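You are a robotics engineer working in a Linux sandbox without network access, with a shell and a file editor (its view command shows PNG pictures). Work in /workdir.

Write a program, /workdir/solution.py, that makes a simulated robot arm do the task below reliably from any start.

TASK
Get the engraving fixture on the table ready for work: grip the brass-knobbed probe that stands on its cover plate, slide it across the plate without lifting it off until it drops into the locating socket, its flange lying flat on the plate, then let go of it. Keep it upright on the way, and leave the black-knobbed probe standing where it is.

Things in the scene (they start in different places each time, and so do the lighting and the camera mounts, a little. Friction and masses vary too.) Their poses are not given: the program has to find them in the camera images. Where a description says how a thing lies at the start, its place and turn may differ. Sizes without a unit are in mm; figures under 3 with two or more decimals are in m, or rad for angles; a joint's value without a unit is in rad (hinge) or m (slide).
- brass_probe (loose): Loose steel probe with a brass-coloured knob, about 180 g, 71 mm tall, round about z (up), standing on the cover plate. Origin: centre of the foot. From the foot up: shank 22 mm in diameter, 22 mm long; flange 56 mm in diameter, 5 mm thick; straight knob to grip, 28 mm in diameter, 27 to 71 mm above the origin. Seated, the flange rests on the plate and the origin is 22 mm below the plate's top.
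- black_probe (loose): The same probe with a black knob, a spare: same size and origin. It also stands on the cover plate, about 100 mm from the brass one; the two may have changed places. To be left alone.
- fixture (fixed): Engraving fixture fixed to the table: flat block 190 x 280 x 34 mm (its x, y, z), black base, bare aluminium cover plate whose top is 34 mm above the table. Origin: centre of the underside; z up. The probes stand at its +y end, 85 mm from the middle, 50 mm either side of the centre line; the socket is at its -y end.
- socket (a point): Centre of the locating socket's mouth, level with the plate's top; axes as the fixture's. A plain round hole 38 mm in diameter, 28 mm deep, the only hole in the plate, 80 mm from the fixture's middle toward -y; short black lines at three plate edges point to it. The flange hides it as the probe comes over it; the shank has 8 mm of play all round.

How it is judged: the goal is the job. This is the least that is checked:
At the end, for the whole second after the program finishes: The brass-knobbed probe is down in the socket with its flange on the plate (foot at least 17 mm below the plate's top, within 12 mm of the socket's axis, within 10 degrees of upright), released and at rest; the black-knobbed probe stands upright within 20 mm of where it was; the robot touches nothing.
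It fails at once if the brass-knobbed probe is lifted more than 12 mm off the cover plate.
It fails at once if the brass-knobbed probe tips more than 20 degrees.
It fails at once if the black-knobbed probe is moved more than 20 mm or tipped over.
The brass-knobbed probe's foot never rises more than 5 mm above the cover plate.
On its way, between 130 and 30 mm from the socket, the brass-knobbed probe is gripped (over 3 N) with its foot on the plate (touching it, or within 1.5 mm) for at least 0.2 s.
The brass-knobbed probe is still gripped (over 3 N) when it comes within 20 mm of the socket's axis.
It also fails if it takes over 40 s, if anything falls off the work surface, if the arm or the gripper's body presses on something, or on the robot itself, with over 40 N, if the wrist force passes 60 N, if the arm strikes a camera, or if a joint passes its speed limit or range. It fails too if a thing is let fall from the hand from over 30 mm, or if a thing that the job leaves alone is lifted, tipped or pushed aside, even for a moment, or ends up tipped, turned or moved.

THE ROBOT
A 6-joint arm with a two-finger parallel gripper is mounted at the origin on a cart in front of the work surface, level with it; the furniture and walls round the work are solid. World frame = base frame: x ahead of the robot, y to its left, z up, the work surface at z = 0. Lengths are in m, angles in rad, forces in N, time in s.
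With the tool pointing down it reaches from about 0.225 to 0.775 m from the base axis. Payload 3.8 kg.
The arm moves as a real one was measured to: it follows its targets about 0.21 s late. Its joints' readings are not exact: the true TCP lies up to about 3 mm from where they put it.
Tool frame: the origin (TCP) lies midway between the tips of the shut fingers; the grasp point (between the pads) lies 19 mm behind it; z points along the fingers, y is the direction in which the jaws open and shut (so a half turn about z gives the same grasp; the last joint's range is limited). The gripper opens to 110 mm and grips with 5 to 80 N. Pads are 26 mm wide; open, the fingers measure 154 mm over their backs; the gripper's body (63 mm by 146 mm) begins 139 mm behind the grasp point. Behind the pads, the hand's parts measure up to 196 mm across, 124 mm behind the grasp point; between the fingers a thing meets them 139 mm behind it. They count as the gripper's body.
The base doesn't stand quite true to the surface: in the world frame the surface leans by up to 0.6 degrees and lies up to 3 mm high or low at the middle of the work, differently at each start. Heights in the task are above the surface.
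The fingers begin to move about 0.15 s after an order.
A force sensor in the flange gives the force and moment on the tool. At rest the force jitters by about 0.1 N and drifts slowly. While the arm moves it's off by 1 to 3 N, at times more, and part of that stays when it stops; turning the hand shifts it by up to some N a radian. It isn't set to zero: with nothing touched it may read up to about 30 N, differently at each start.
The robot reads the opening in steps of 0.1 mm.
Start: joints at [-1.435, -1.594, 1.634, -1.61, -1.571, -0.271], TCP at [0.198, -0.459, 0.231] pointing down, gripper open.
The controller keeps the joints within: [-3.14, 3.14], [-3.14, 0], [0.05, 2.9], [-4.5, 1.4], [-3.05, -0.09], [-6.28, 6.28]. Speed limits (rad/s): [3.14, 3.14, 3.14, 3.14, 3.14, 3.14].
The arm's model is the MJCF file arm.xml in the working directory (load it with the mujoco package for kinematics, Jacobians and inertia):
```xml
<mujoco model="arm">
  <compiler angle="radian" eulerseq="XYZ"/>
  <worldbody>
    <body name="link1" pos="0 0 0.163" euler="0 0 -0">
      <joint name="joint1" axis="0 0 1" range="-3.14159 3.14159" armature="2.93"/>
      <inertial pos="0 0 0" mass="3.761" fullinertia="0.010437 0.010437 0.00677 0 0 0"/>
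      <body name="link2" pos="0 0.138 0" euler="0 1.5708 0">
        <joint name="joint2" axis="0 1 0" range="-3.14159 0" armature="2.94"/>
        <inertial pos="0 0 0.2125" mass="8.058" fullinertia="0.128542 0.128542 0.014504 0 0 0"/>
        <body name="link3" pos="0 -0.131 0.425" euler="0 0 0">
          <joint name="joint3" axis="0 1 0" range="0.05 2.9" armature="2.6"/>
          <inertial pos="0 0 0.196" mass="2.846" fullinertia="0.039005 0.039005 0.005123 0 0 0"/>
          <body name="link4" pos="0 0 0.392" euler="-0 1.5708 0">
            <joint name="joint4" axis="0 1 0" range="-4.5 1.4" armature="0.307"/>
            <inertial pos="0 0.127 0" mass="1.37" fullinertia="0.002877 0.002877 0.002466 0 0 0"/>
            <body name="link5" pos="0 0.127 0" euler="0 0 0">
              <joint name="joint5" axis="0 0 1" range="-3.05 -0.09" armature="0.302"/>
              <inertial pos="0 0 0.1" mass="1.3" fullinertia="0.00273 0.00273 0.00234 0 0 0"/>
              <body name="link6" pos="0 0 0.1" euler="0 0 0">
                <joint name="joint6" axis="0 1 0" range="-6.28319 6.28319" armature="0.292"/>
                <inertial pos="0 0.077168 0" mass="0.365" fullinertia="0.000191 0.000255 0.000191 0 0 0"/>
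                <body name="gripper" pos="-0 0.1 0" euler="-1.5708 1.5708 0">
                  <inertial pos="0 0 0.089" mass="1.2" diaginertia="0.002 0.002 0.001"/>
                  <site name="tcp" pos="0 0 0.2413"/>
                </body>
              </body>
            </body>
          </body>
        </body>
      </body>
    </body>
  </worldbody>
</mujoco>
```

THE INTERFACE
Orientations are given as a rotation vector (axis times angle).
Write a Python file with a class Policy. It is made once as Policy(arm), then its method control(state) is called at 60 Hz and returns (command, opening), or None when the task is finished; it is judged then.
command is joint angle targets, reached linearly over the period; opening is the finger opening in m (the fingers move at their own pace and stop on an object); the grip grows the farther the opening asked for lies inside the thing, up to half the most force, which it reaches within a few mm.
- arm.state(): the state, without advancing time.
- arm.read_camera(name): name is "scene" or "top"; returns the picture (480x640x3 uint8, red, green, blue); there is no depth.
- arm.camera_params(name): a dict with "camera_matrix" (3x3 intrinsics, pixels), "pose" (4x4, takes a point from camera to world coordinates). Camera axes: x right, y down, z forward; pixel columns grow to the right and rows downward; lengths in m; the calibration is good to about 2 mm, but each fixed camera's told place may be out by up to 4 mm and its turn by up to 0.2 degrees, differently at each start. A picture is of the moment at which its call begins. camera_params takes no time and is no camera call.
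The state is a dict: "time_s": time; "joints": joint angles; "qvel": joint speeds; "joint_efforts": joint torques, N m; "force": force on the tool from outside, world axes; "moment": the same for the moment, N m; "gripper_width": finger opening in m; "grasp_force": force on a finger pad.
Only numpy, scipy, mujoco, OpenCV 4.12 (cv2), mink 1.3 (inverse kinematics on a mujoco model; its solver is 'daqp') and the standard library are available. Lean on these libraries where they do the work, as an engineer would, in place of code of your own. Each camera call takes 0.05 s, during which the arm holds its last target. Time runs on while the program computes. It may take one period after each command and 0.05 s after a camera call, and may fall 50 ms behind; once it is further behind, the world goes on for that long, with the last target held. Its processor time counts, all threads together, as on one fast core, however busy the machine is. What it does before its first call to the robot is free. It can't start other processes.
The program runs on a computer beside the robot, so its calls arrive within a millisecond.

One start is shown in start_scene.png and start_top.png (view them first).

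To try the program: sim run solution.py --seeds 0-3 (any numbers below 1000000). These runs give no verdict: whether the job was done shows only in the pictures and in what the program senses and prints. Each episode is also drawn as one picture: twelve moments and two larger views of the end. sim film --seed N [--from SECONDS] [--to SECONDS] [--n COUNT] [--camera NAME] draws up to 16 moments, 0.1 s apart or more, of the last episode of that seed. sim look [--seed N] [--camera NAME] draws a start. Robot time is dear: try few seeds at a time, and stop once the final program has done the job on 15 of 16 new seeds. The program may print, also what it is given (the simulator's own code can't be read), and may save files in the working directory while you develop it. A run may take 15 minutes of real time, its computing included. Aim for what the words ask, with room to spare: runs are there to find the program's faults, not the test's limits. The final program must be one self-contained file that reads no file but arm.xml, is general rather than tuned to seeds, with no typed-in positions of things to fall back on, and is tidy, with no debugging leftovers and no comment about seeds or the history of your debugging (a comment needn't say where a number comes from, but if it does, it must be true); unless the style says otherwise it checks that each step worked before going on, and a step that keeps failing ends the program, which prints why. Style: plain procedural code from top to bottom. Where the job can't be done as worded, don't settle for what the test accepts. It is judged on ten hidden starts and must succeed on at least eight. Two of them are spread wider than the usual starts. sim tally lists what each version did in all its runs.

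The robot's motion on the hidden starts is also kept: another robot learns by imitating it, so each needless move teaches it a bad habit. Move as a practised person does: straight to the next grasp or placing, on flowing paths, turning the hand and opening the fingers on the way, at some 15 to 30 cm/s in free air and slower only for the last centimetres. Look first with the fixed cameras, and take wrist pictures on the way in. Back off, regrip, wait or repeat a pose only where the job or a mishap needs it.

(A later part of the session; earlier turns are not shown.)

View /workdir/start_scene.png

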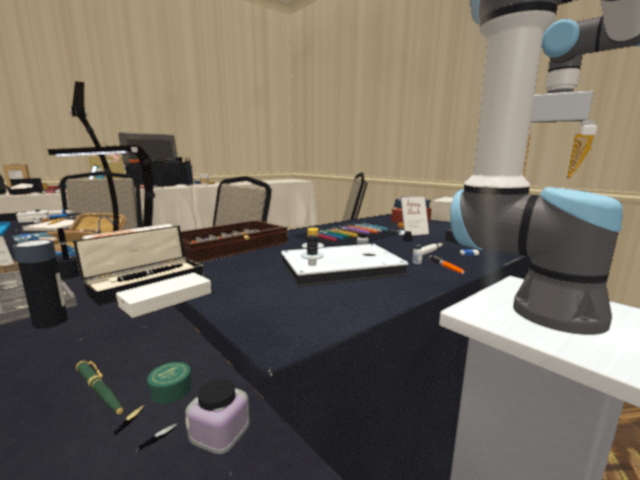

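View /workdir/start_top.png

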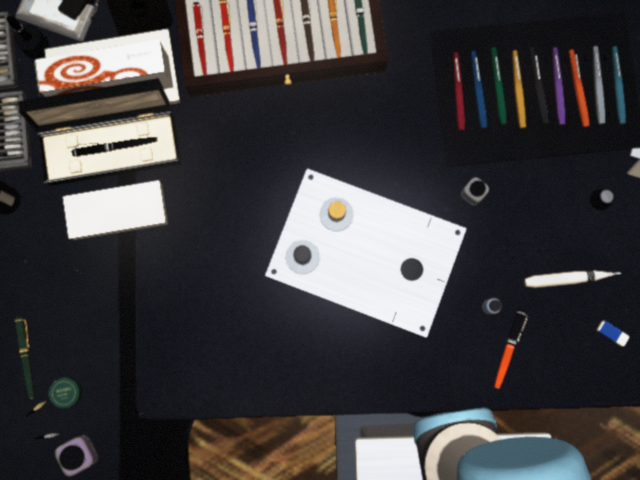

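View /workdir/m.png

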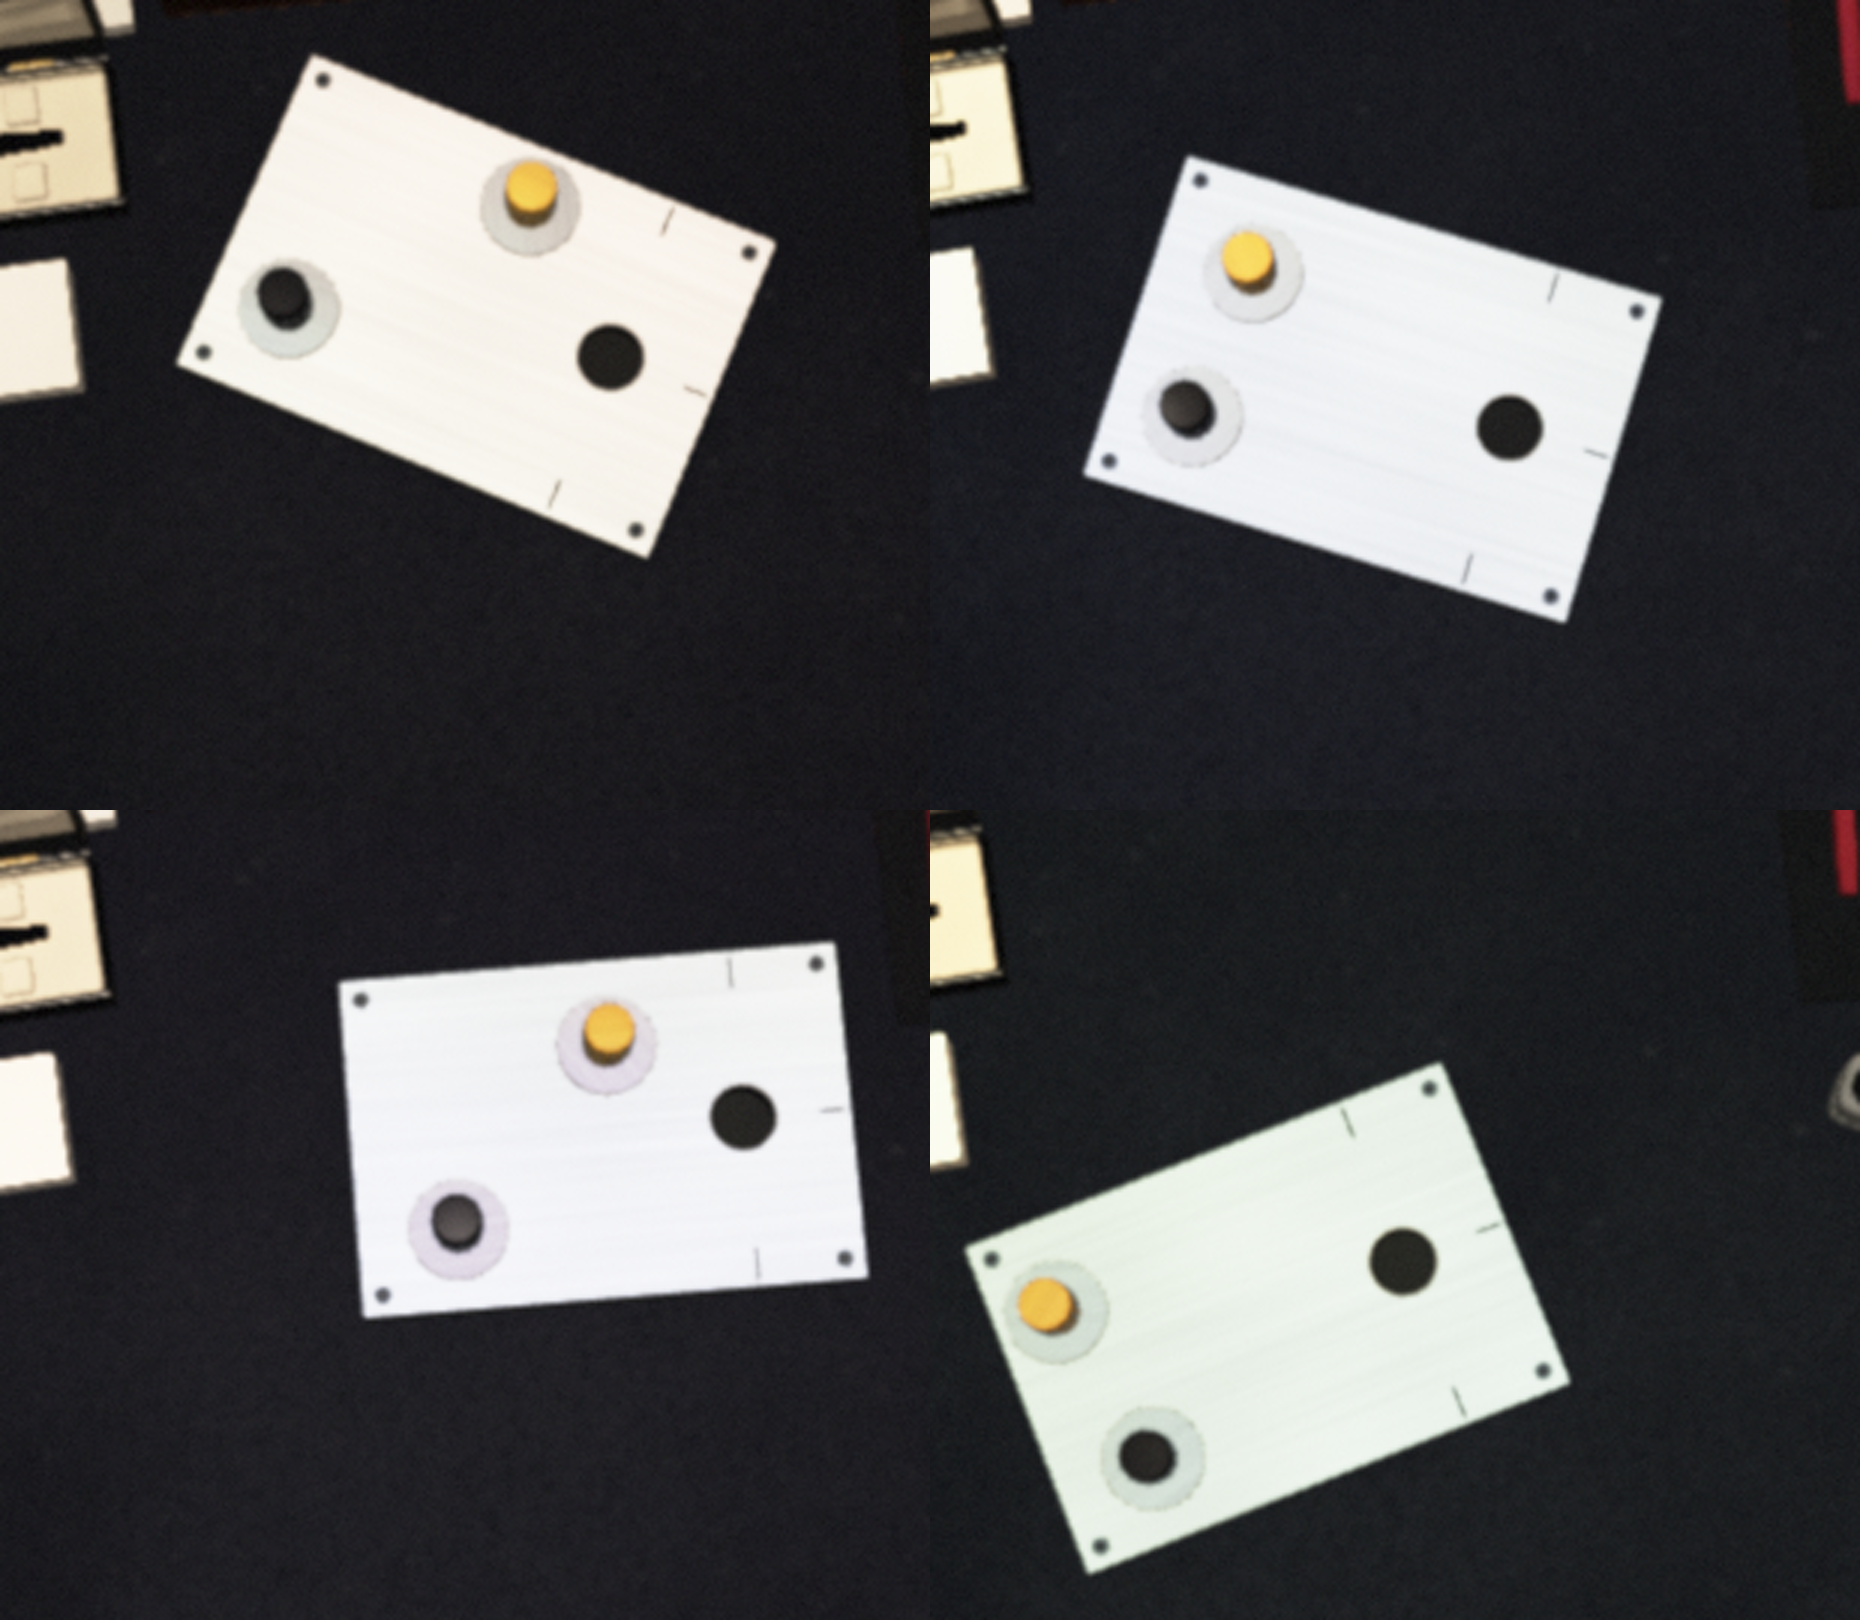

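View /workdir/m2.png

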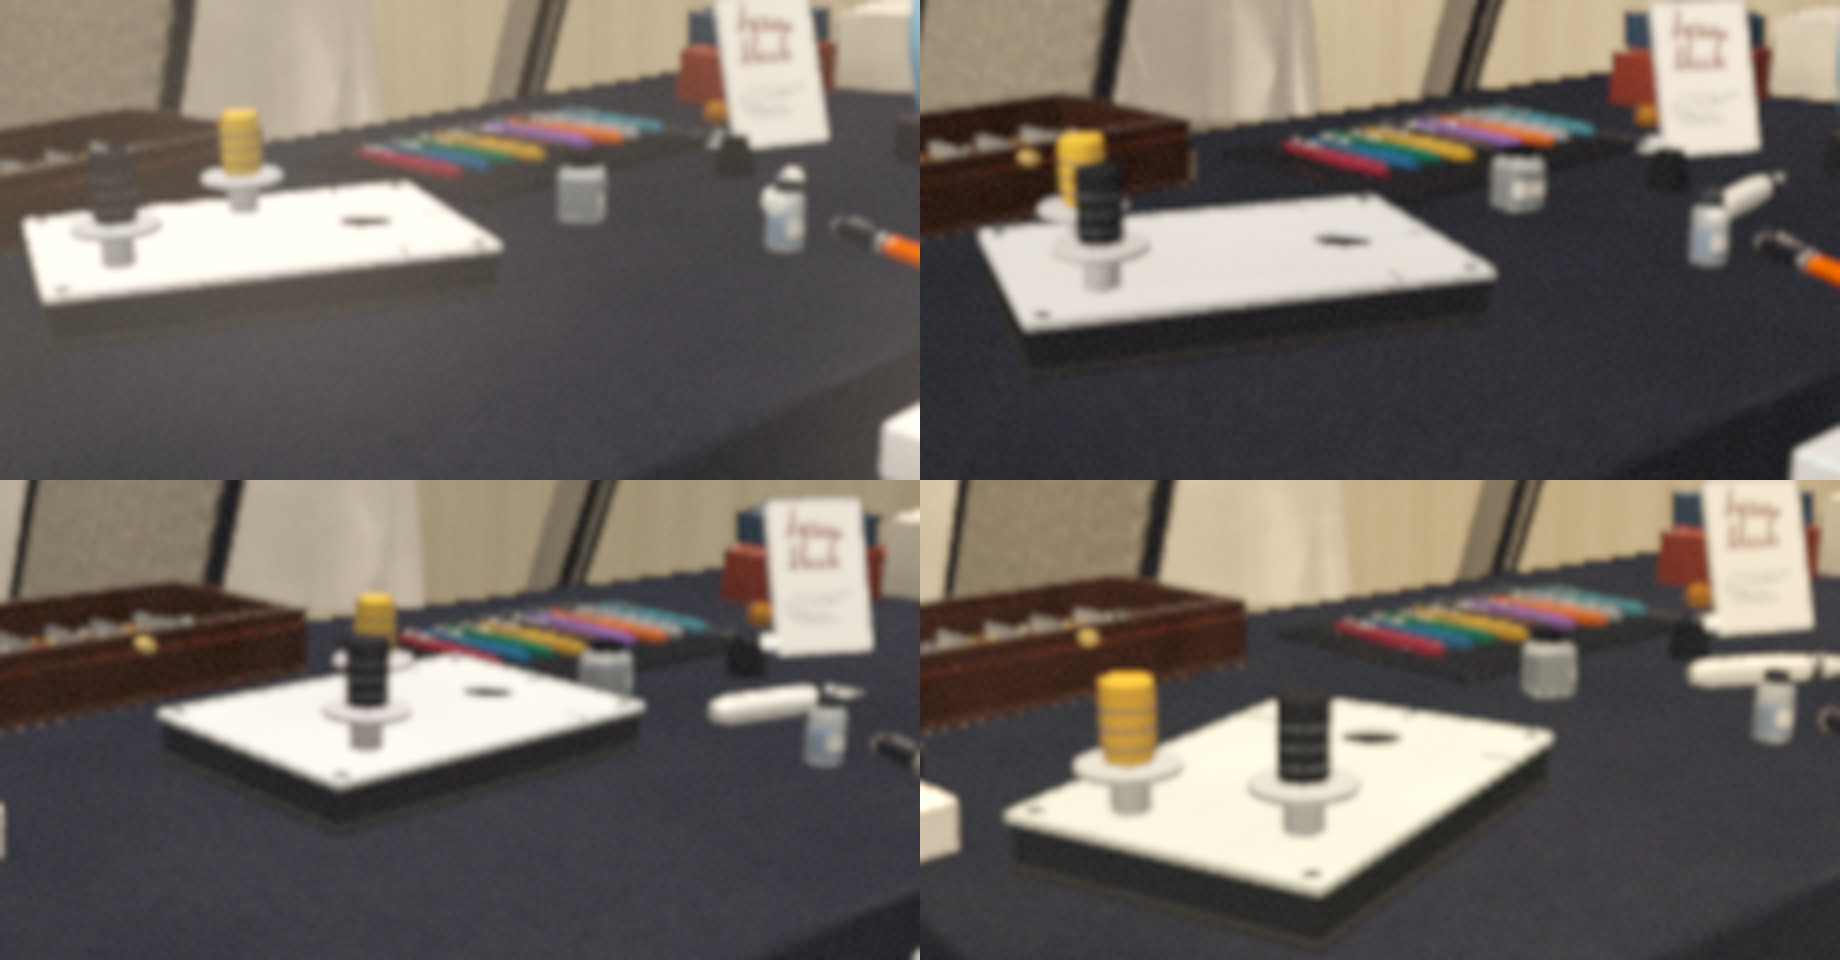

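```bash
cd /workdir; cat > solution.py <<'E'
"""Slide the brass-knobbed probe across the fixture's plate into its socket.

The top camera finds the probes and the socket. The hand grips the knob with its jaws along the
way to the socket, so that closing them cannot shift the probe sideways off that line. It slides
the probe under a light downward force, feels the foot lose the plate, lowers the probe onto its
flange and lets go.
"""
from types import SimpleNamespace

import cv2
import mink
import mujoco
import numpy as np
from scipy.spatial.transform import Rotation

DT = 1 / 60
UP = np.array([0.0, 0.0, 1.0])

# Fixture and probes (m); heights on a probe are above its foot.
PLATE_SIZE = np.array([0.190, 0.280])
PLATE_TOP = 0.034
SOCKET_FROM_MIDDLE = 0.080
SOCKET_RADIUS = 0.019
SHANK_LENGTH = 0.022
SHANK_PLAY = 0.008
FLANGE_RADIUS = 0.028
KNOB_RADIUS = 0.014
KNOB_BOTTOM, KNOB_TOP = 0.027, 0.071

# Hand.
TIP_HEIGHT = 0.037
PAD_HALF_WIDTH = 0.013
FINGER_THICKNESS = 0.022
OPEN = 0.060
SHUT = 0.020

# Motion.
AIR_SPEED = 0.28
SLIDE_SPEED = 0.10
CREEP_SPEED = 0.025
PRESS = 7.0


class Failure(Exception):
    """A step of the job did not work."""


# ---------------------------------------------------------------- seeing

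def to_world(camera, pixels, height):
    """World x, y of the pixels' rays at the given height."""
    pixels = np.asarray(pixels, float).reshape(-1, 2)
    rays = np.c_[pixels, np.ones(len(pixels))] @ np.linalg.inv(camera["camera_matrix"]).T
    rays = rays @ camera["pose"][:3, :3].T
    eye = camera["pose"][:3, 3]
    return (eye + rays * ((height - eye[2]) / rays[:, 2:]))[:, :2]


def find_plate(image, camera):
    """The plate's middle, long axis and outline in pixels: the bright patch of its size."""
    whiteness = cv2.GaussianBlur(image.min(axis=2), (3, 3), 0)
    otsu, _ = cv2.threshold(whiteness, 0, 255, cv2.THRESH_BINARY + cv2.THRESH_OTSU)
    for level in otsu * np.array([1.0, 1.25, 1.5, 0.75]):
        mask = cv2.morphologyEx(np.uint8(whiteness > level), cv2.MORPH_OPEN, np.ones((3, 3)))
        for outline in cv2.findContours(mask, cv2.RETR_EXTERNAL, cv2.CHAIN_APPROX_SIMPLE)[0]:
            if cv2.contourArea(outline) < 2000:
                continue
            points = np.float32(to_world(camera, outline, PLATE_TOP))
            middle, size, angle = cv2.minAreaRect(points)
            filled = cv2.contourArea(points) > 0.85 * PLATE_SIZE.prod()
            if filled and np.abs(np.sort(size) - PLATE_SIZE).max() < 0.020:
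                angle = np.radians(angle if size[0] > size[1] else angle + 90)
                return np.array(middle), np.array([np.cos(angle), np.sin(angle)]), outline
    raise Failure("the fixture's plate is not to be seen")


def find_spots(image, camera, outline, zoom=4):
    """Knob-sized patches on the plate that are not white: their rim and centre pixels and colour."""
    x, y, w, h = cv2.boundingRect(outline)
    patch = cv2.resize(image[y:y + h, x:x + w], None, fx=zoom, fy=zoom, interpolation=cv2.INTER_CUBIC)
    inside = np.zeros(patch.shape[:2], np.uint8)
    cv2.fillConvexPoly(inside, (cv2.convexHull(outline) - (x, y)) * zoom + zoom // 2, 1)
    blue = patch[:, :, 2]
    mask = np.uint8(blue < 0.52 * np.median(blue[inside > 0])) * inside
    mask = cv2.morphologyEx(mask, cv2.MORPH_OPEN, cv2.getStructuringElement(cv2.MORPH_ELLIPSE, (4 * zoom + 1,) * 2))
    spots = []
    for contour in cv2.findContours(mask, cv2.RETR_EXTERNAL, cv2.CHAIN_APPROX_NONE)[0]:
        rim = (contour[:, 0] + 0.5) / zoom - 0.5 + (x, y)
        area = cv2.contourArea(np.float32(to_world(camera, rim, PLATE_TOP)))
        if 0.6 * np.pi * KNOB_RADIUS ** 2 < area < 1.5 * np.pi * SOCKET_RADIUS ** 2:
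            m = cv2.moments(contour)
            centre = np.array([m["m10"], m["m01"]]) / m["m00"]
            red, _, blue = cv2.getRectSubPix(patch, (6 * zoom, 6 * zoom), tuple(centre)).mean(axis=(0, 1))
            spots.append(SimpleNamespace(rim=rim, centre=(centre + 0.5) / zoom - 0.5 + (x, y), brass=red - blue > 50))
    return spots


def survey(image, camera):
    """World x, y of the brass probe, the black probe and the socket."""
    middle, axis, outline = find_plate(image, camera)
    spots = find_spots(image, camera, outline)
    brass = [spot for spot in spots if spot.brass]
    dark = [spot for spot in spots if not spot.brass]
    if len(brass) != 1 or len(dark) != 2:
        raise Failure(f"saw {len(brass)} brass and {len(dark)} dark spots on the plate, not 1 and 2")

    # The socket is the dark spot that has the socket's size and place on the plate.
    ends = middle + np.outer([1, -1], axis) * SOCKET_FROM_MIDDLE
    circles = [cv2.minEnclosingCircle(np.float32(1000 * to_world(camera, spot.rim, PLATE_TOP))) for spot in dark]
    centres = np.array([centre for centre, _ in circles]) / 1000
    misfits = [np.linalg.norm(ends - centre, axis=1).min() + abs(radius / 1000 - SOCKET_RADIUS)
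               for centre, (_, radius) in zip(centres, circles)]
    hole = int(np.argmin(misfits))
    if misfits[hole] > 0.015:
        raise Failure("no hole where the socket should be")

    # The centre of a knob's silhouette lies halfway up the knob.
    height = PLATE_TOP + (KNOB_BOTTOM + KNOB_TOP) / 2
    brass_xy, black_xy = to_world(camera, [brass[0].centre, dark[1 - hole].centre], height)
    return brass_xy, black_xy, centres[hole]
E
cat > t_see.py <<'E'
import pickle,glob,time,numpy as np,solution as S
np.set_printoptions(precision=4,suppress=True)
for f in sorted(glob.glob('data/g*')):
    d=pickle.load(open(f,'rb')); t=time.process_time()
    r=S.survey(*d['top']); t=time.process_time()-t
    m,a,o=S.find_plate(*d['top']); a=a*np.sign(a@(m-r[2])); b=np.array([a[1],-a[0]])
    print(r,round(t,3),[np.array([(p-m)@b,(p-m)@a]) for p in r])
E
python3 t_see.py
python3 -c "
import mujoco,numpy as np
m=mujoco.MjModel.from_xml_path('arm.xml');d=mujoco.MjData(m);d.qpos[:]=[-1.435, -1.594, 1.634, -1.61, -1.571, -0.271];mujoco.mj_forward(m,d);print(d.site_xpos,d.site_xmat.reshape(3,3))"
for s in $(seq 8 31); do sim look --seed $s --camera top >/dev/null; done
python3 -c "
import cv2,numpy as np
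im=[cv2.imread(f'pics/look_{i}.png')[60:420,110:510] for i in range(10,34)]
cv2.imwrite('m.png',cv2.resize(np.vstack([np.hstack(im[i:i+6]) for i in range(0,24,6)]),None,fx=.8,fy=.8,interpolation=cv2.INTER_AREA))"
```

View /workdir/m.png

```text
(array([0.6135, 0.2128]), array([0.5564, 0.3447]), array([0.5337, 0.168 ])) 0.034 [array([ 0.0566, -0.0083]), array([-0.0464,  0.092 ]), array([-0.0002, -0.0801])]
(array([0.563 , 0.3112]), array([0.4839, 0.3465]), array([0.4753, 0.1713])) 0.018 [array([0.0376, 0.0806]), array([-0.0487,  0.0885]), array([-0.0004, -0.0801])]
(array([0.5774, 0.1575]), array([0.4757, 0.2404]), array([0.5405, 0.0805])) 0.014 [array([ 0.0418, -0.0054]), array([-0.054 ,  0.0841]), array([-0.0001, -0.0798])]
(array([0.4236, 0.4111]), array([0.3442, 0.3601]), array([0.4493, 0.2244])) 0.015 [array([0.0411, 0.1041]), array([-0.0512,  0.084 ]), array([-0.0002, -0.0799])]
[[ 0.19789064 -0.45898792  0.23082812]] [[-3.95665705e-01  9.18394553e-01 -3.07225446e-04]
 [ 9.18394231e-01  3.95665824e-01  7.70154574e-04]
 [ 8.28864375e-04  2.25696757e-05 -9.99999656e-01]]
```

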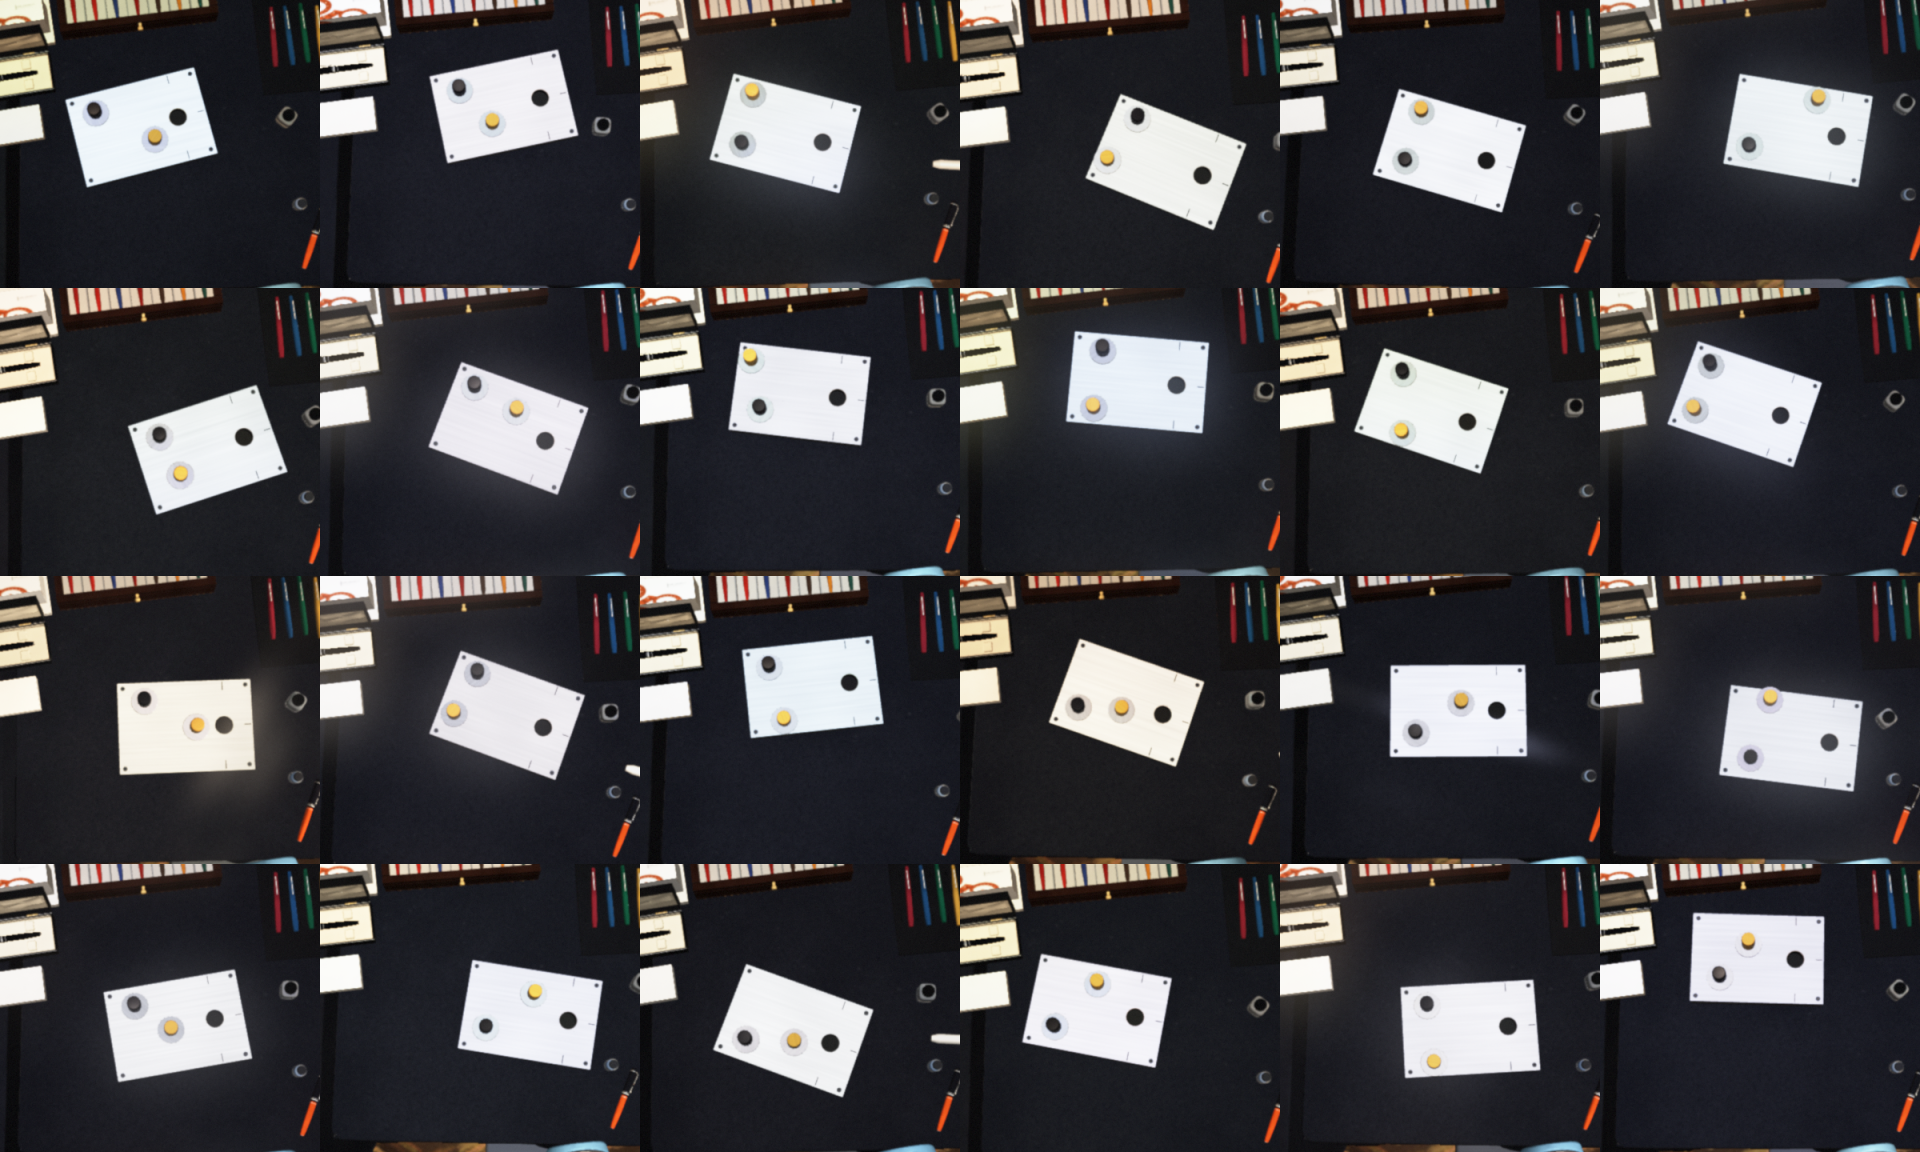

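```bash
cd /workdir; python3 - <<'E'
s=open('solution.py').read()
head=s[:s.index('def find_plate')]
body='''def disc(diameter):
    return cv2.getStructuringElement(cv2.MORPH_ELLIPSE, (diameter, diameter))


def outlines(mask):
    return cv2.findContours(np.uint8(mask), cv2.RETR_EXTERNAL, cv2.CHAIN_APPROX_NONE)[0]


def measure(points):
    """Centre, sides (short, long) and long axis of the rectangle with the polygon's moments."""
    m = cv2.moments(np.float32(1000 * points))
    spread, axes = np.linalg.eigh(np.array([[m["mu20"], m["mu11"]], [m["mu11"], m["mu02"]]]) / m["m00"])
    return np.array([m["m10"], m["m01"]]) / m["m00"] / 1000, np.sqrt(12 * spread) / 1000, axes[:, 1]


def find_plate(image, camera):
    """Middle, long axis and pixel outline of the plate: the white patch of its size."""
    whiteness = image.min(axis=2)
    otsu, _ = cv2.threshold(whiteness, 0, 255, cv2.THRESH_BINARY + cv2.THRESH_OTSU)
    for level in otsu * np.array([1.0, 1.3, 1.6, 0.7]):
        filled = cv2.drawContours(np.zeros_like(whiteness), outlines(whiteness > level), -1, 1, cv2.FILLED)
        for outline in outlines(cv2.morphologyEx(filled, cv2.MORPH_OPEN, disc(15))):
            if cv2.contourArea(outline) > 2000:
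                middle, sides, axis = measure(to_world(camera, outline, PLATE_TOP))
                if np.abs(sides - PLATE_SIZE).max() < 0.020:
                    return middle, axis, outline
    raise Failure("the fixture's plate is not to be seen")


def find_spots(image, camera, outline):
    """Pixel outlines of the brass-coloured and of the dark knob-sized spots on the plate."""
    on_plate = cv2.fillConvexPoly(np.zeros(image.shape[:2], np.uint8), cv2.convexHull(outline), 1)
    near_plate = cv2.dilate(on_plate, disc(21))
    white = np.median(image[on_plate > 0], axis=0)
    x, y, w, h = cv2.boundingRect(near_plate)

    def enlarged(picture):
        return cv2.resize(np.float32(picture[y:y + h, x:x + w]), None, fx=ZOOM, fy=ZOOM)

    def spots(mask):
        mask = cv2.morphologyEx(np.uint8(mask), cv2.MORPH_OPEN, disc(4 * ZOOM + 1))
        rims = [(rim[:, 0] + 0.5) / ZOOM - 0.5 + (x, y) for rim in outlines(mask)]
        areas = [cv2.contourArea(np.float32(to_world(camera, rim, PLATE_TOP))) / np.pi for rim in rims]
        return [rim for rim, area in zip(rims, areas) if 0.6 * KNOB_RADIUS ** 2 < area < 1.5 * SOCKET_RADIUS ** 2]

    red, blue = enlarged(image[:, :, 0]) / white[0], enlarged(image[:, :, 2]) / white[2]
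    shaded, yellow = blue < 0.55, red - blue > 0.12
    return spots(shaded & yellow & (enlarged(near_plate) > 0.5)), spots(shaded & ~yellow & (enlarged(on_plate) > 0.5))


def survey(image, camera):
    """World x, y of the brass probe, the black probe and the socket."""
    middle, axis, outline = find_plate(image, camera)
    brass, dark = find_spots(image, camera, outline)
    if len(brass) != 1 or len(dark) != 2:
        raise Failure(f"saw {len(brass)} brass and {len(dark)} dark spots on the plate, not 1 and 2")

    # The socket is the dark spot on the plate's centre line. A circle round its rim finds its
    # centre even if a flange hides a part of it.
    places = middle + np.outer([1, -1], axis) * SOCKET_FROM_MIDDLE
    centres = [np.array(cv2.minEnclosingCircle(np.float32(1000 * to_world(camera, rim, PLATE_TOP)))[0]) / 1000
               for rim in dark]
    misfits = [np.linalg.norm(places - centre, axis=1).min() for centre in centres]
    hole = int(np.argmin(misfits))
    if misfits[hole] > 0.012:
        raise Failure("there is no hole where the socket should be")

    # The centre of a knob's silhouette lies halfway up the knob.
    height = PLATE_TOP + (KNOB_BOTTOM + KNOB_TOP) / 2
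    brass_xy, black_xy = (measure(to_world(camera, rim, height))[0] for rim in (brass[0], dark[1 - hole]))
    return brass_xy, black_xy, centres[hole]
'''
head=head.replace("UP = np","ZOOM = 3\nUP = np")
open('solution.py','w').write(head+body)
E
python3 t_see.py
cat > t_look.py <<'E'
import pickle,glob,time,cv2,numpy as np,solution as S
np.set_printoptions(precision=1,suppress=True)
cam=pickle.load(open('data/g1003_0.pkl','rb'))['top'][1]
tiles=[]
for i in list(range(1,9))+list(range(10,34)):
    im=cv2.imread(f'pics/look_{i}.png')[:,:,::-1].copy()
    try: r=S.survey(im,cam)
    except S.Failure as e: print(i,e); continue
    m,a,o=S.find_plate(im,cam); a=a*np.sign(a@(m-r[2])); b=np.array([a[1],-a[0]])
    print(i,*[1000*np.array([(p-m)@b,(p-m)@a]) for p in r],'d %.0f %.0f'%(1000*np.linalg.norm(r[0]-r[1]),1000*np.linalg.norm(r[0]-r[2])))
    rim=S.find_spots(im,cam,o)[0][0]; c=rim.mean(0).astype(int)-24
    t=cv2.resize(im[c[1]:c[1]+48,c[0]:c[0]+48,::-1],None,fx=4,fy=4,interpolation=cv2.INTER_CUBIC)
    cv2.polylines(t,[np.int32((rim-c+.5)*4)],True,(255,0,0)); tiles.append(t)
cv2.imwrite('m.png',np.vstack([np.hstack(tiles[i:i+8]) for i in range(0,len(tiles)//8*8,8)]))
E
python3 t_look.py
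```

View /workdir/m.png

```text
(array([0.6142, 0.213 ]), array([0.5565, 0.3447]), array([0.5337, 0.168 ])) 0.09 [array([ 0.0571, -0.008 ]), array([-0.0463,  0.092 ]), array([-0.0003, -0.0802])]
(array([0.5636, 0.3116]), array([0.4839, 0.3465]), array([0.4754, 0.1713])) 0.025 [array([0.0378, 0.0811]), array([-0.0489,  0.0882]), array([-0.    , -0.0802])]
(array([0.5783, 0.1573]), array([0.4757, 0.2404]), array([0.5406, 0.0805])) 0.028 [array([ 0.0427, -0.0058]), array([-0.0541,  0.0839]), array([-0.0001, -0.0799])]
(array([0.424 , 0.4117]), array([0.3442, 0.36  ]), array([0.4494, 0.2244])) 0.032 [array([0.0418, 0.1044]), array([-0.051 ,  0.0839]), array([ 0.0001, -0.0799])]
1 [58.  -8.2] [-46.   92.7] [ -0.2 -80.9] d 145 93
2 [ 41. 106.] [-53.7  84.8] [ -0.1 -81.3] d 97 192
3 [37.7 80.7] [-48.3  88. ] [ -0.1 -79.6] d 86 165
4 [42.7 -5.8] [-54.1  83.9] [ -0.1 -79.9] d 132 86
5 [ 29.1 -32. ] [-47.9  83.4] [ -0.  -81.1] d 139 57
6 [-40.5  20.4] [46.4 91.4] [ -0.3 -79.5] d 112 108
7 [ 46.1 -10.4] [52.  78.3] [ -0.2 -79.6] d 89 83
8 [54.3 19.2] [-53.7  90.4] [  0.1 -82.5] d 129 115
10 [-35.9 -22. ] [46.7 83.5] [  0.5 -80.1] d 134 69
11 [-35.6  31.5] [45.7 83.5] [  0.1 -79.4] d 97 117
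12 [57.2 84. ] [-48.8  77.3] [  0.1 -79.8] d 106 173
13 [-44.8 112.9] [56.9 88. ] [  0.4 -80.5] d 105 199
14 [58.1 77.8] [-50.1  79.2] [  0.1 -79.3] d 108 168
15 [ 64.4 -27.9] [-55.5  94. ] [ -0.3 -81.1] d 171 84
16 [-35.5  70.7] [52.1 87. ] [  0.5 -81.1] d 89 156
17 [34.6 -2.7] [51.5 94.7] [ -0.1 -81.1] d 99 86
18 [ 52.7 108.2] [-47.8  76.8] [ -0.2 -79.3] d 105 195
19 [-68.2  85.8] [53.5 78.3] [  0.2 -81.8] d 122 181
20 [-67.2  40.5] [50.3 78.6] [ -0.4 -78.7] d 123 137
21 [-49.3  91.1] [48.8 90.5] [ -0.4 -79.2] d 98 177
22 [ -5.2 -21.6] [51.7 83. ] [  0.1 -80.3] d 119 59
23 [-38.7 102.7] [55.  86.4] [  0.1 -79.5] d 95 186
24 [-68.4  64.9] [45.2 84.5] [  0.1 -79.2] d 115 160
25 [-22.6   3. ] [-47.2  88.2] [  0.  -79.7] d 89 86
26 [13.  -5.2] [-50.7  87.1] [  0.3 -80.6] d 112 76
27 [69.2 53.6] [-55.   76.7] [  0.7 -79.9] d 126 150
28 [-8.7 14.8] [51.4 79.6] [  0.1 -79.7] d 88 95
29 [39.9  0.7] [-45.   86.7] [  0.  -79.3] d 121 89
30 [-24.6 -11.1] [-53.6  83. ] [ -0.1 -81.1] d 99 74
31 [51.2  8.6] [-52.4  77.6] [ -0. -80.] d 124 102
32 [-67.9  77.2] [49.1 85.4] [  0.1 -79.9] d 117 171
33 [24.8 19.1] [-46.9  75. ] [  0.8 -80. ] d 91 102
```

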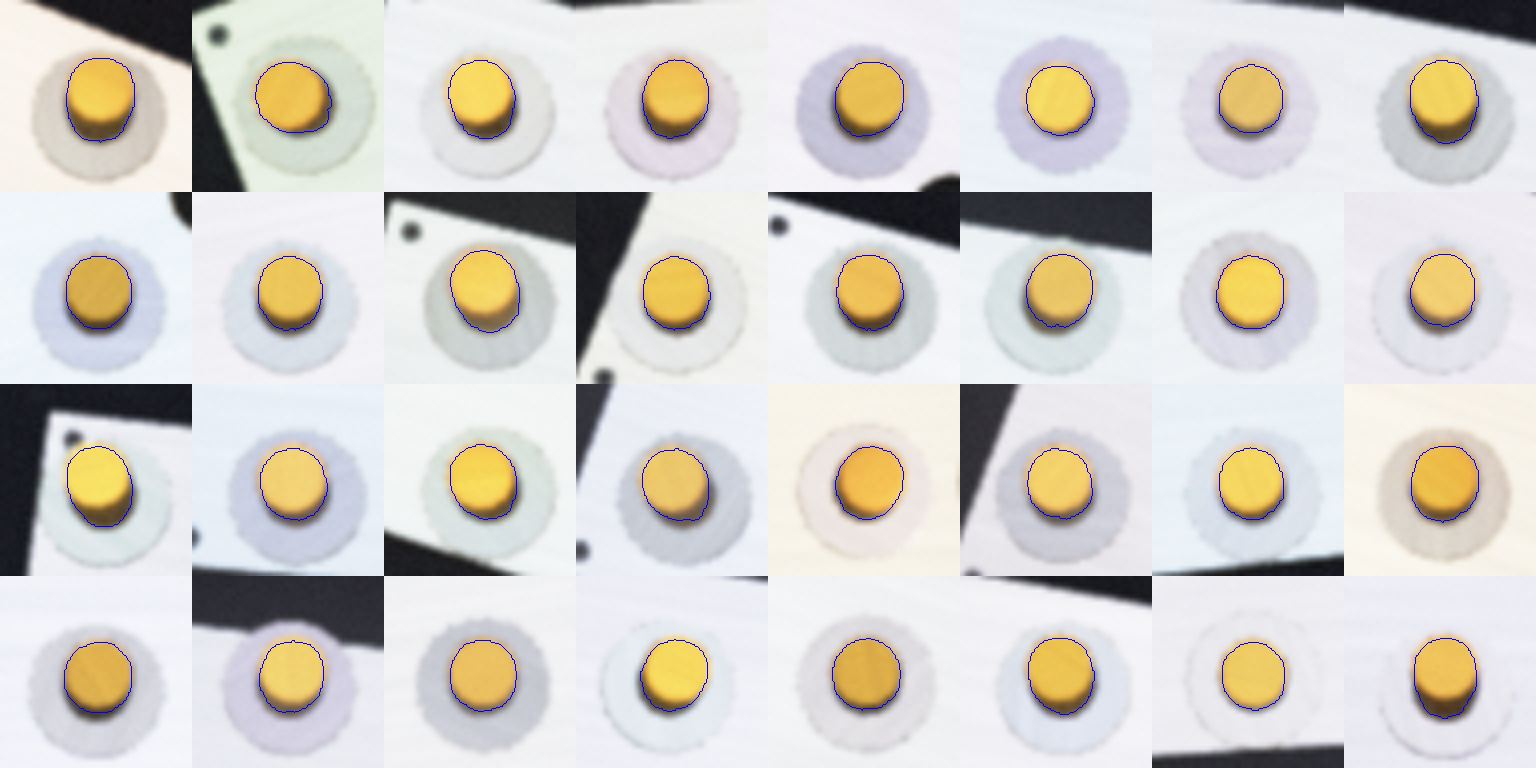

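```bash
cd /workdir; python3 - <<'E'
s=open('solution.py').read()
s=s.replace('''    shaded, yellow = blue < 0.55, red - blue > 0.12
    return spots(shaded & yellow & (enlarged(near_plate) > 0.5)), spots(shaded & ~yellow & (enlarged(on_plate) > 0.5))
''','''    yellow = (red - blue) * enlarged(near_plate)
    peak = cv2.blur(yellow * enlarged(on_plate), (8 * ZOOM, 8 * ZOOM)).max()
    return spots(yellow > max(0.62 * peak, 0.15)), spots((red < 0.55) & (yellow < 0.12) & (enlarged(on_plate) > 0.5))
''')
s=s.replace('''    # The centre of a knob's silhouette lies halfway up the knob.
    height = PLATE_TOP + (KNOB_BOTTOM + KNOB_TOP) / 2
    brass_xy, black_xy = (measure(to_world(camera, rim, height))[0] for rim in (brass[0], dark[1 - hole]))
''','''    # The yellow spot is the brass knob's lit top; the dark one is the whole of the black knob.
    brass_xy = measure(to_world(camera, brass[0], PLATE_TOP + KNOB_TOP))[0]
    black_xy = measure(to_world(camera, dark[1 - hole], PLATE_TOP + (KNOB_BOTTOM + KNOB_TOP) / 2))[0]
''')
open('see.py','w').write(s)
E
cat > move.py <<'E'


# ---------------------------------------------------------------- moving

def make_rig():
    """The arm's model, its inverse kinematics and the latest command and state."""
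    model = mujoco.MjModel.from_xml_path("arm.xml")
    return SimpleNamespace(
        model=model, data=mujoco.MjData(model), ik=mink.Configuration(model),
        task=mink.FrameTask("tcp", "site", position_cost=1.0, orientation_cost=0.3),
        limits=[mink.ConfigurationLimit(model)],
        state=None, tcp=None, target=None, turn=None, opening=None)


def sense(rig, state):
    rig.state = state
    rig.data.qpos[:] = state["joints"]
    mujoco.mj_kinematics(rig.model, rig.data)
    rig.tcp = rig.data.site("tcp").xpos.copy()


def step(rig):
    """Command the rig's target, turn and opening for one period."""
    rotation = mink.SO3.from_matrix(rig.turn.as_matrix())
    rig.task.set_target(mink.SE3.from_rotation_and_translation(rotation, rig.target))
    for _ in range(2):
        rig.ik.integrate_inplace(mink.solve_ik(rig.ik, [rig.task], DT, "daqp", 1e-8, limits=rig.limits), DT)
    sense(rig, (yield rig.ik.q, rig.opening))


def wait_until(rig, condition, timeout):
    """Hold the command until the condition is met; returns whether it was."""
    end = rig.state["time_s"] + timeout
    while not condition() and rig.state["time_s"] < end:
        yield from step(rig)
    return condition()


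def ease(x):
    x = np.clip(x, 0, 1)
    return x * x * (3 - 2 * x)


def timed(path, speed_limits, acceleration):
    """The path resampled once a period, from rest to rest, within each point's speed limit."""
    gaps = np.linalg.norm(np.diff(path, axis=0), axis=1)
    speed = np.r_[0, speed_limits[1:-1], 0]
    for i, gap in enumerate(gaps):
        speed[i + 1] = min(speed[i + 1], np.sqrt(speed[i] ** 2 + 2 * acceleration * gap))
    for i, gap in reversed(list(enumerate(gaps))):
        speed[i] = min(speed[i], np.sqrt(speed[i + 1] ** 2 + 2 * acceleration * gap))
    times = np.r_[0, np.cumsum(2 * gaps / (speed[:-1] + speed[1:]))]
    ticks = np.arange(-3 * DT, times[-1] + 4 * DT, DT)
    points = np.stack([np.interp(ticks, times, axis) for axis in path.T], axis=1)
    return uniform_filter1d(points, 7, axis=0, mode="nearest")


def grasp_turn(rig, brass, black, socket):
    """Hand pointing down, its jaws as nearly along the slide as the black probe allows."""
    along = np.arctan2(*(socket - brass)[::-1])
    for swing in np.radians([0, 15, -15, 30, -30, 45, -45, 60, -60, 90]):
        jaws = np.array([np.cos(along + swing), np.sin(along + swing), 0])
        across = np.cross(jaws, -UP)
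        beyond = np.abs(np.array([jaws[:2], across[:2]]) @ (black - brass)) - (OPEN / 2 + FINGER_THICKNESS, PAD_HALF_WIDTH)
        if np.linalg.norm(np.maximum(beyond, 0)) > KNOB_RADIUS + 0.015:
            turns = [Rotation.from_matrix(np.c_[side * across, side * jaws, -UP]) for side in (1, -1)]
            return min(turns, key=lambda turn: (turn * rig.turn.inv()).magnitude())
    raise Failure("the black probe leaves no room for the fingers")


def reach(rig, brass, turn):
    """One sweep to above the knob, curving into a straight descent round it."""
    grasp = np.r_[brass, PLATE_TOP + TIP_HEIGHT]
    entry = np.r_[brass, PLATE_TOP + KNOB_TOP + 0.015]
    corner = entry + 0.06 * UP
    start = rig.target
    bend = corner + 0.12 * (start - corner) / np.linalg.norm(start - corner)
    u = np.linspace(0, 1, 200, endpoint=False)[:, None]
    path = np.r_[start + u * (bend - start),
                 (1 - u) ** 2 * bend + 2 * u * (1 - u) * corner + u ** 2 * entry,
                 np.linspace(entry, grasp, 100)]
    limits = np.interp(np.linalg.norm(path - grasp, axis=1), [0.02, 0.06, 0.16], [0.08, 0.13, AIR_SPEED])
    first_turn, first_opening = rig.turn, rig.opening
    swing = (turn * first_turn.inv()).as_rotvec()
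    for point in timed(path, limits, 0.6):
        progress = ease(np.linalg.norm(point - start) / np.linalg.norm(bend - start))
        rig.target = point
        rig.turn = Rotation.from_rotvec(progress * swing) * first_turn
        rig.opening = first_opening + progress * (OPEN - first_opening)
        yield from step(rig)
    if not (yield from wait_until(rig, lambda: np.linalg.norm(rig.tcp - grasp) < 0.004, 1.0)):
        raise Failure("the hand did not get to the knob")


def do_job(arm, rig):
    brass, black, socket = survey(arm.read_camera("top"), arm.camera_params("top"))
    print(brass, black, socket)
    sense(rig, arm.state())
    rig.ik.update(rig.state["joints"])
    rig.target, rig.opening = rig.tcp, rig.state["gripper_width"]
    rig.turn = Rotation.from_matrix(rig.data.site("tcp").xmat.reshape(3, 3))
    yield from reach(rig, brass, grasp_turn(rig, brass, black, socket))
    rig.opening = SHUT
    yield from wait_until(rig, lambda: False, 1.2)
    f0 = rig.state["force"][2]
    for i in range(120):
        if rig.state["force"][2]-f0 > 5: break
        rig.target = rig.target - UP*0.002*DT
        yield from step(rig)
    yield from wait_until(rig, lambda: False, 0.8)
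    d = np.r_[socket-brass,0]; p=rig.target.copy()
    for q in timed(np.linspace(p,p+d,200), np.interp(np.linspace(np.linalg.norm(d),0,200),[0.02,0.05],[.025,.1]),0.3):
        rig.target = np.r_[q[:2], rig.target[2] + DT*0.0002*(rig.state["force"][2]-f0-PRESS)]
        yield from step(rig)
    yield from wait_until(rig, lambda: False, 0.4)
    f1 = rig.state["force"][2]
    for i in range(200):
        if rig.state["force"][2]-f1 > 3: break
        rig.target = rig.target - UP*0.01*DT
        yield from step(rig)
    yield from wait_until(rig, lambda: False, 0.5)
    rig.opening = OPEN
    yield from wait_until(rig, lambda: False, 0.7)
    for q in timed(np.linspace(rig.target,rig.target+0.08*UP,50), np.full(50,.2),0.6):
        rig.target=q
        yield from step(rig)


class Policy:
    def __init__(self, arm):
        self.rig = make_rig()
        self.job = do_job(arm, self.rig)
        self.started = False

    def control(self, state):
        try:
            command = self.job.send(state if self.started else None)
            self.started = True
            return command
        except StopIteration:
            return None
        except Failure as failure:
            print("Stopped:", failure)
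            return None
E
cat > logtail.py <<'E'

import pickle as _p, os as _o
_P = Policy
class Policy(_P):
    def __init__(self, arm):
        self.log=[]; super().__init__(arm)
    def control(self, state):
        c = super().control(state); r=self.rig
        if r.tcp is not None:
            self.log.append(np.r_[state['time_s'],r.target,r.tcp,state['force'],state['moment'],state['gripper_width'],state['grasp_force'],r.opening,state['qvel']])
        if c is None:
            n=f'data/log_{int(abs(self.log[0][7])*1e4)}.npy'; np.save(n,np.array(self.log)); print(n)
        return c
E
sed -i 's/^from scipy.spatial/from scipy.ndimage import uniform_filter1d\nfrom scipy.spatial/' see.py
cat see.py move.py > solution.py; python3 t_see.py; python3 t_look.py | awk '{print}' | head -40; cat solution.py logtail.py > dev.py; sim run dev.py --seeds 1
```

View /workdir/m.png

```text
(array([0.6122, 0.2131]), array([0.5563, 0.3447]), array([0.5337, 0.1681])) 0.097 [array([ 0.0553, -0.0087]), array([-0.0464,  0.0919]), array([-0.0003, -0.0802])]
(array([0.5617, 0.3108]), array([0.4838, 0.3465]), array([0.4754, 0.1714])) 0.029 [array([0.0363, 0.0797]), array([-0.049 ,  0.0882]), array([-0.    , -0.0802])]
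(array([0.5758, 0.1578]), array([0.4757, 0.2404]), array([0.5405, 0.0805])) 0.024 [array([ 0.0402, -0.0052]), array([-0.0541,  0.0839]), array([-0.0002, -0.0799])]
(array([0.4232, 0.4099]), array([0.3442, 0.36  ]), array([0.4494, 0.2244])) 0.029 [array([0.0404, 0.103 ]), array([-0.0511,  0.0838]), array([ 0.0001, -0.0799])]
1 [56.4 -8.9] [-46.1  92.7] [ -0.3 -80.8] d 144 92
2 [ 39.  104.6] [-53.7  84.8] [ -0.1 -81.3] d 95 190
3 [36.2 79.5] [-48.4  88. ] [ -0.1 -79.5] d 85 163
4 [40.2 -5.2] [-54.1  83.9] [ -0.2 -79.9] d 130 85
5 [ 26.9 -31.9] [-47.9  83.4] [ -0.1 -81. ] d 137 56
6 [-41.   19.5] [46.4 91.4] [ -0.3 -79.4] d 113 107
7 [ 44.3 -10.4] [52.  78.3] [ -0.2 -79.6] d 89 82
8 [52.1 17.6] [-53.7  90.4] [  0.1 -82.5] d 128 113
10 [-38.  -21.9] [46.7 83.5] [  0.4 -80.2] d 135 70
11 [-37.5  32.1] [45.7 83.5] [ -0.  -79.3] d 98 118
12 [55.8 82.5] [-48.9  77.2] [  0.  -79.8] d 105 172
13 [-45.9 112. ] [56.8 88. ] [  0.3 -80.6] d 106 198
14 [56.  76.6] [-50.1  79.2] [  0.  -79.3] d 106 166
15 [ 61.3 -27.4] [-55.6  94. ] [ -0.3 -81.1] d 168 82
16 [-36.2  71.1] [52. 87.] [  0.4 -81.1] d 90 156
17 [32.5 -3. ] [51.5 94.7] [ -0.1 -81.1] d 99 85
18 [ 50.7 107.2] [-47.8  76.8] [ -0.2 -79.3] d 103 193
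19 [-70.3  84.8] [53.4 78.2] [ -0.  -81.8] d 124 181
20 [-68.4  39.3] [50.2 78.6] [ -0.5 -78.8] d 125 136
21 [-50.7  89.1] [48.8 90.4] [ -0.4 -79.3] d 100 176
22 [ -7.  -21.6] [51.7 83. ] [  0.  -80.3] d 120 59
23 [-40.  101.3] [55.  86.4] [  0.1 -79.6] d 96 185
24 [-70.3  64.5] [45.1 84.6] [  0.  -79.2] d 117 160
25 [-24.3   2.2] [-47.2  88.2] [ -0.1 -79.6] d 89 85
26 [10.3 -4.9] [-50.7  87. ] [  0.1 -80.6] d 110 76
27 [67.4 53.1] [-55.1  76.6] [  0.6 -79.7] d 125 149
28 [-10.1  15.1] [51.3 79.7] [  0.1 -79.8] d 89 95
29 [37.6  1.1] [-45.1  86.7] [  0.1 -79.3] d 119 89
30 [-25.5 -11.9] [-53.6  83. ] [ -0.1 -81.1] d 99 74
31 [49.3  7.6] [-52.4  77.5] [ -0.1 -80. ] d 123 101
32 [-68.3  76.7] [49.1 85.4] [  0.1 -79.9] d 118 171
33 [22.7 18.4] [-47.1  75.1] [  0.7 -79.9] d 90 101
seed 1: ran (16.2 s)
  peaks (forces smoothed over 0.04 s; joint_speed as a share of its limit): {'wrist_N': 21.51, 'joint_speed': 0.3}
  printed:
    [0.42318939 0.40988342] [0.34417594 0.35997265] [0.44935464 0.22441684]
    data/log_18884.npy
seed 1 drawn, picture: /workdir/pics/film_5_1.png
1 run
```

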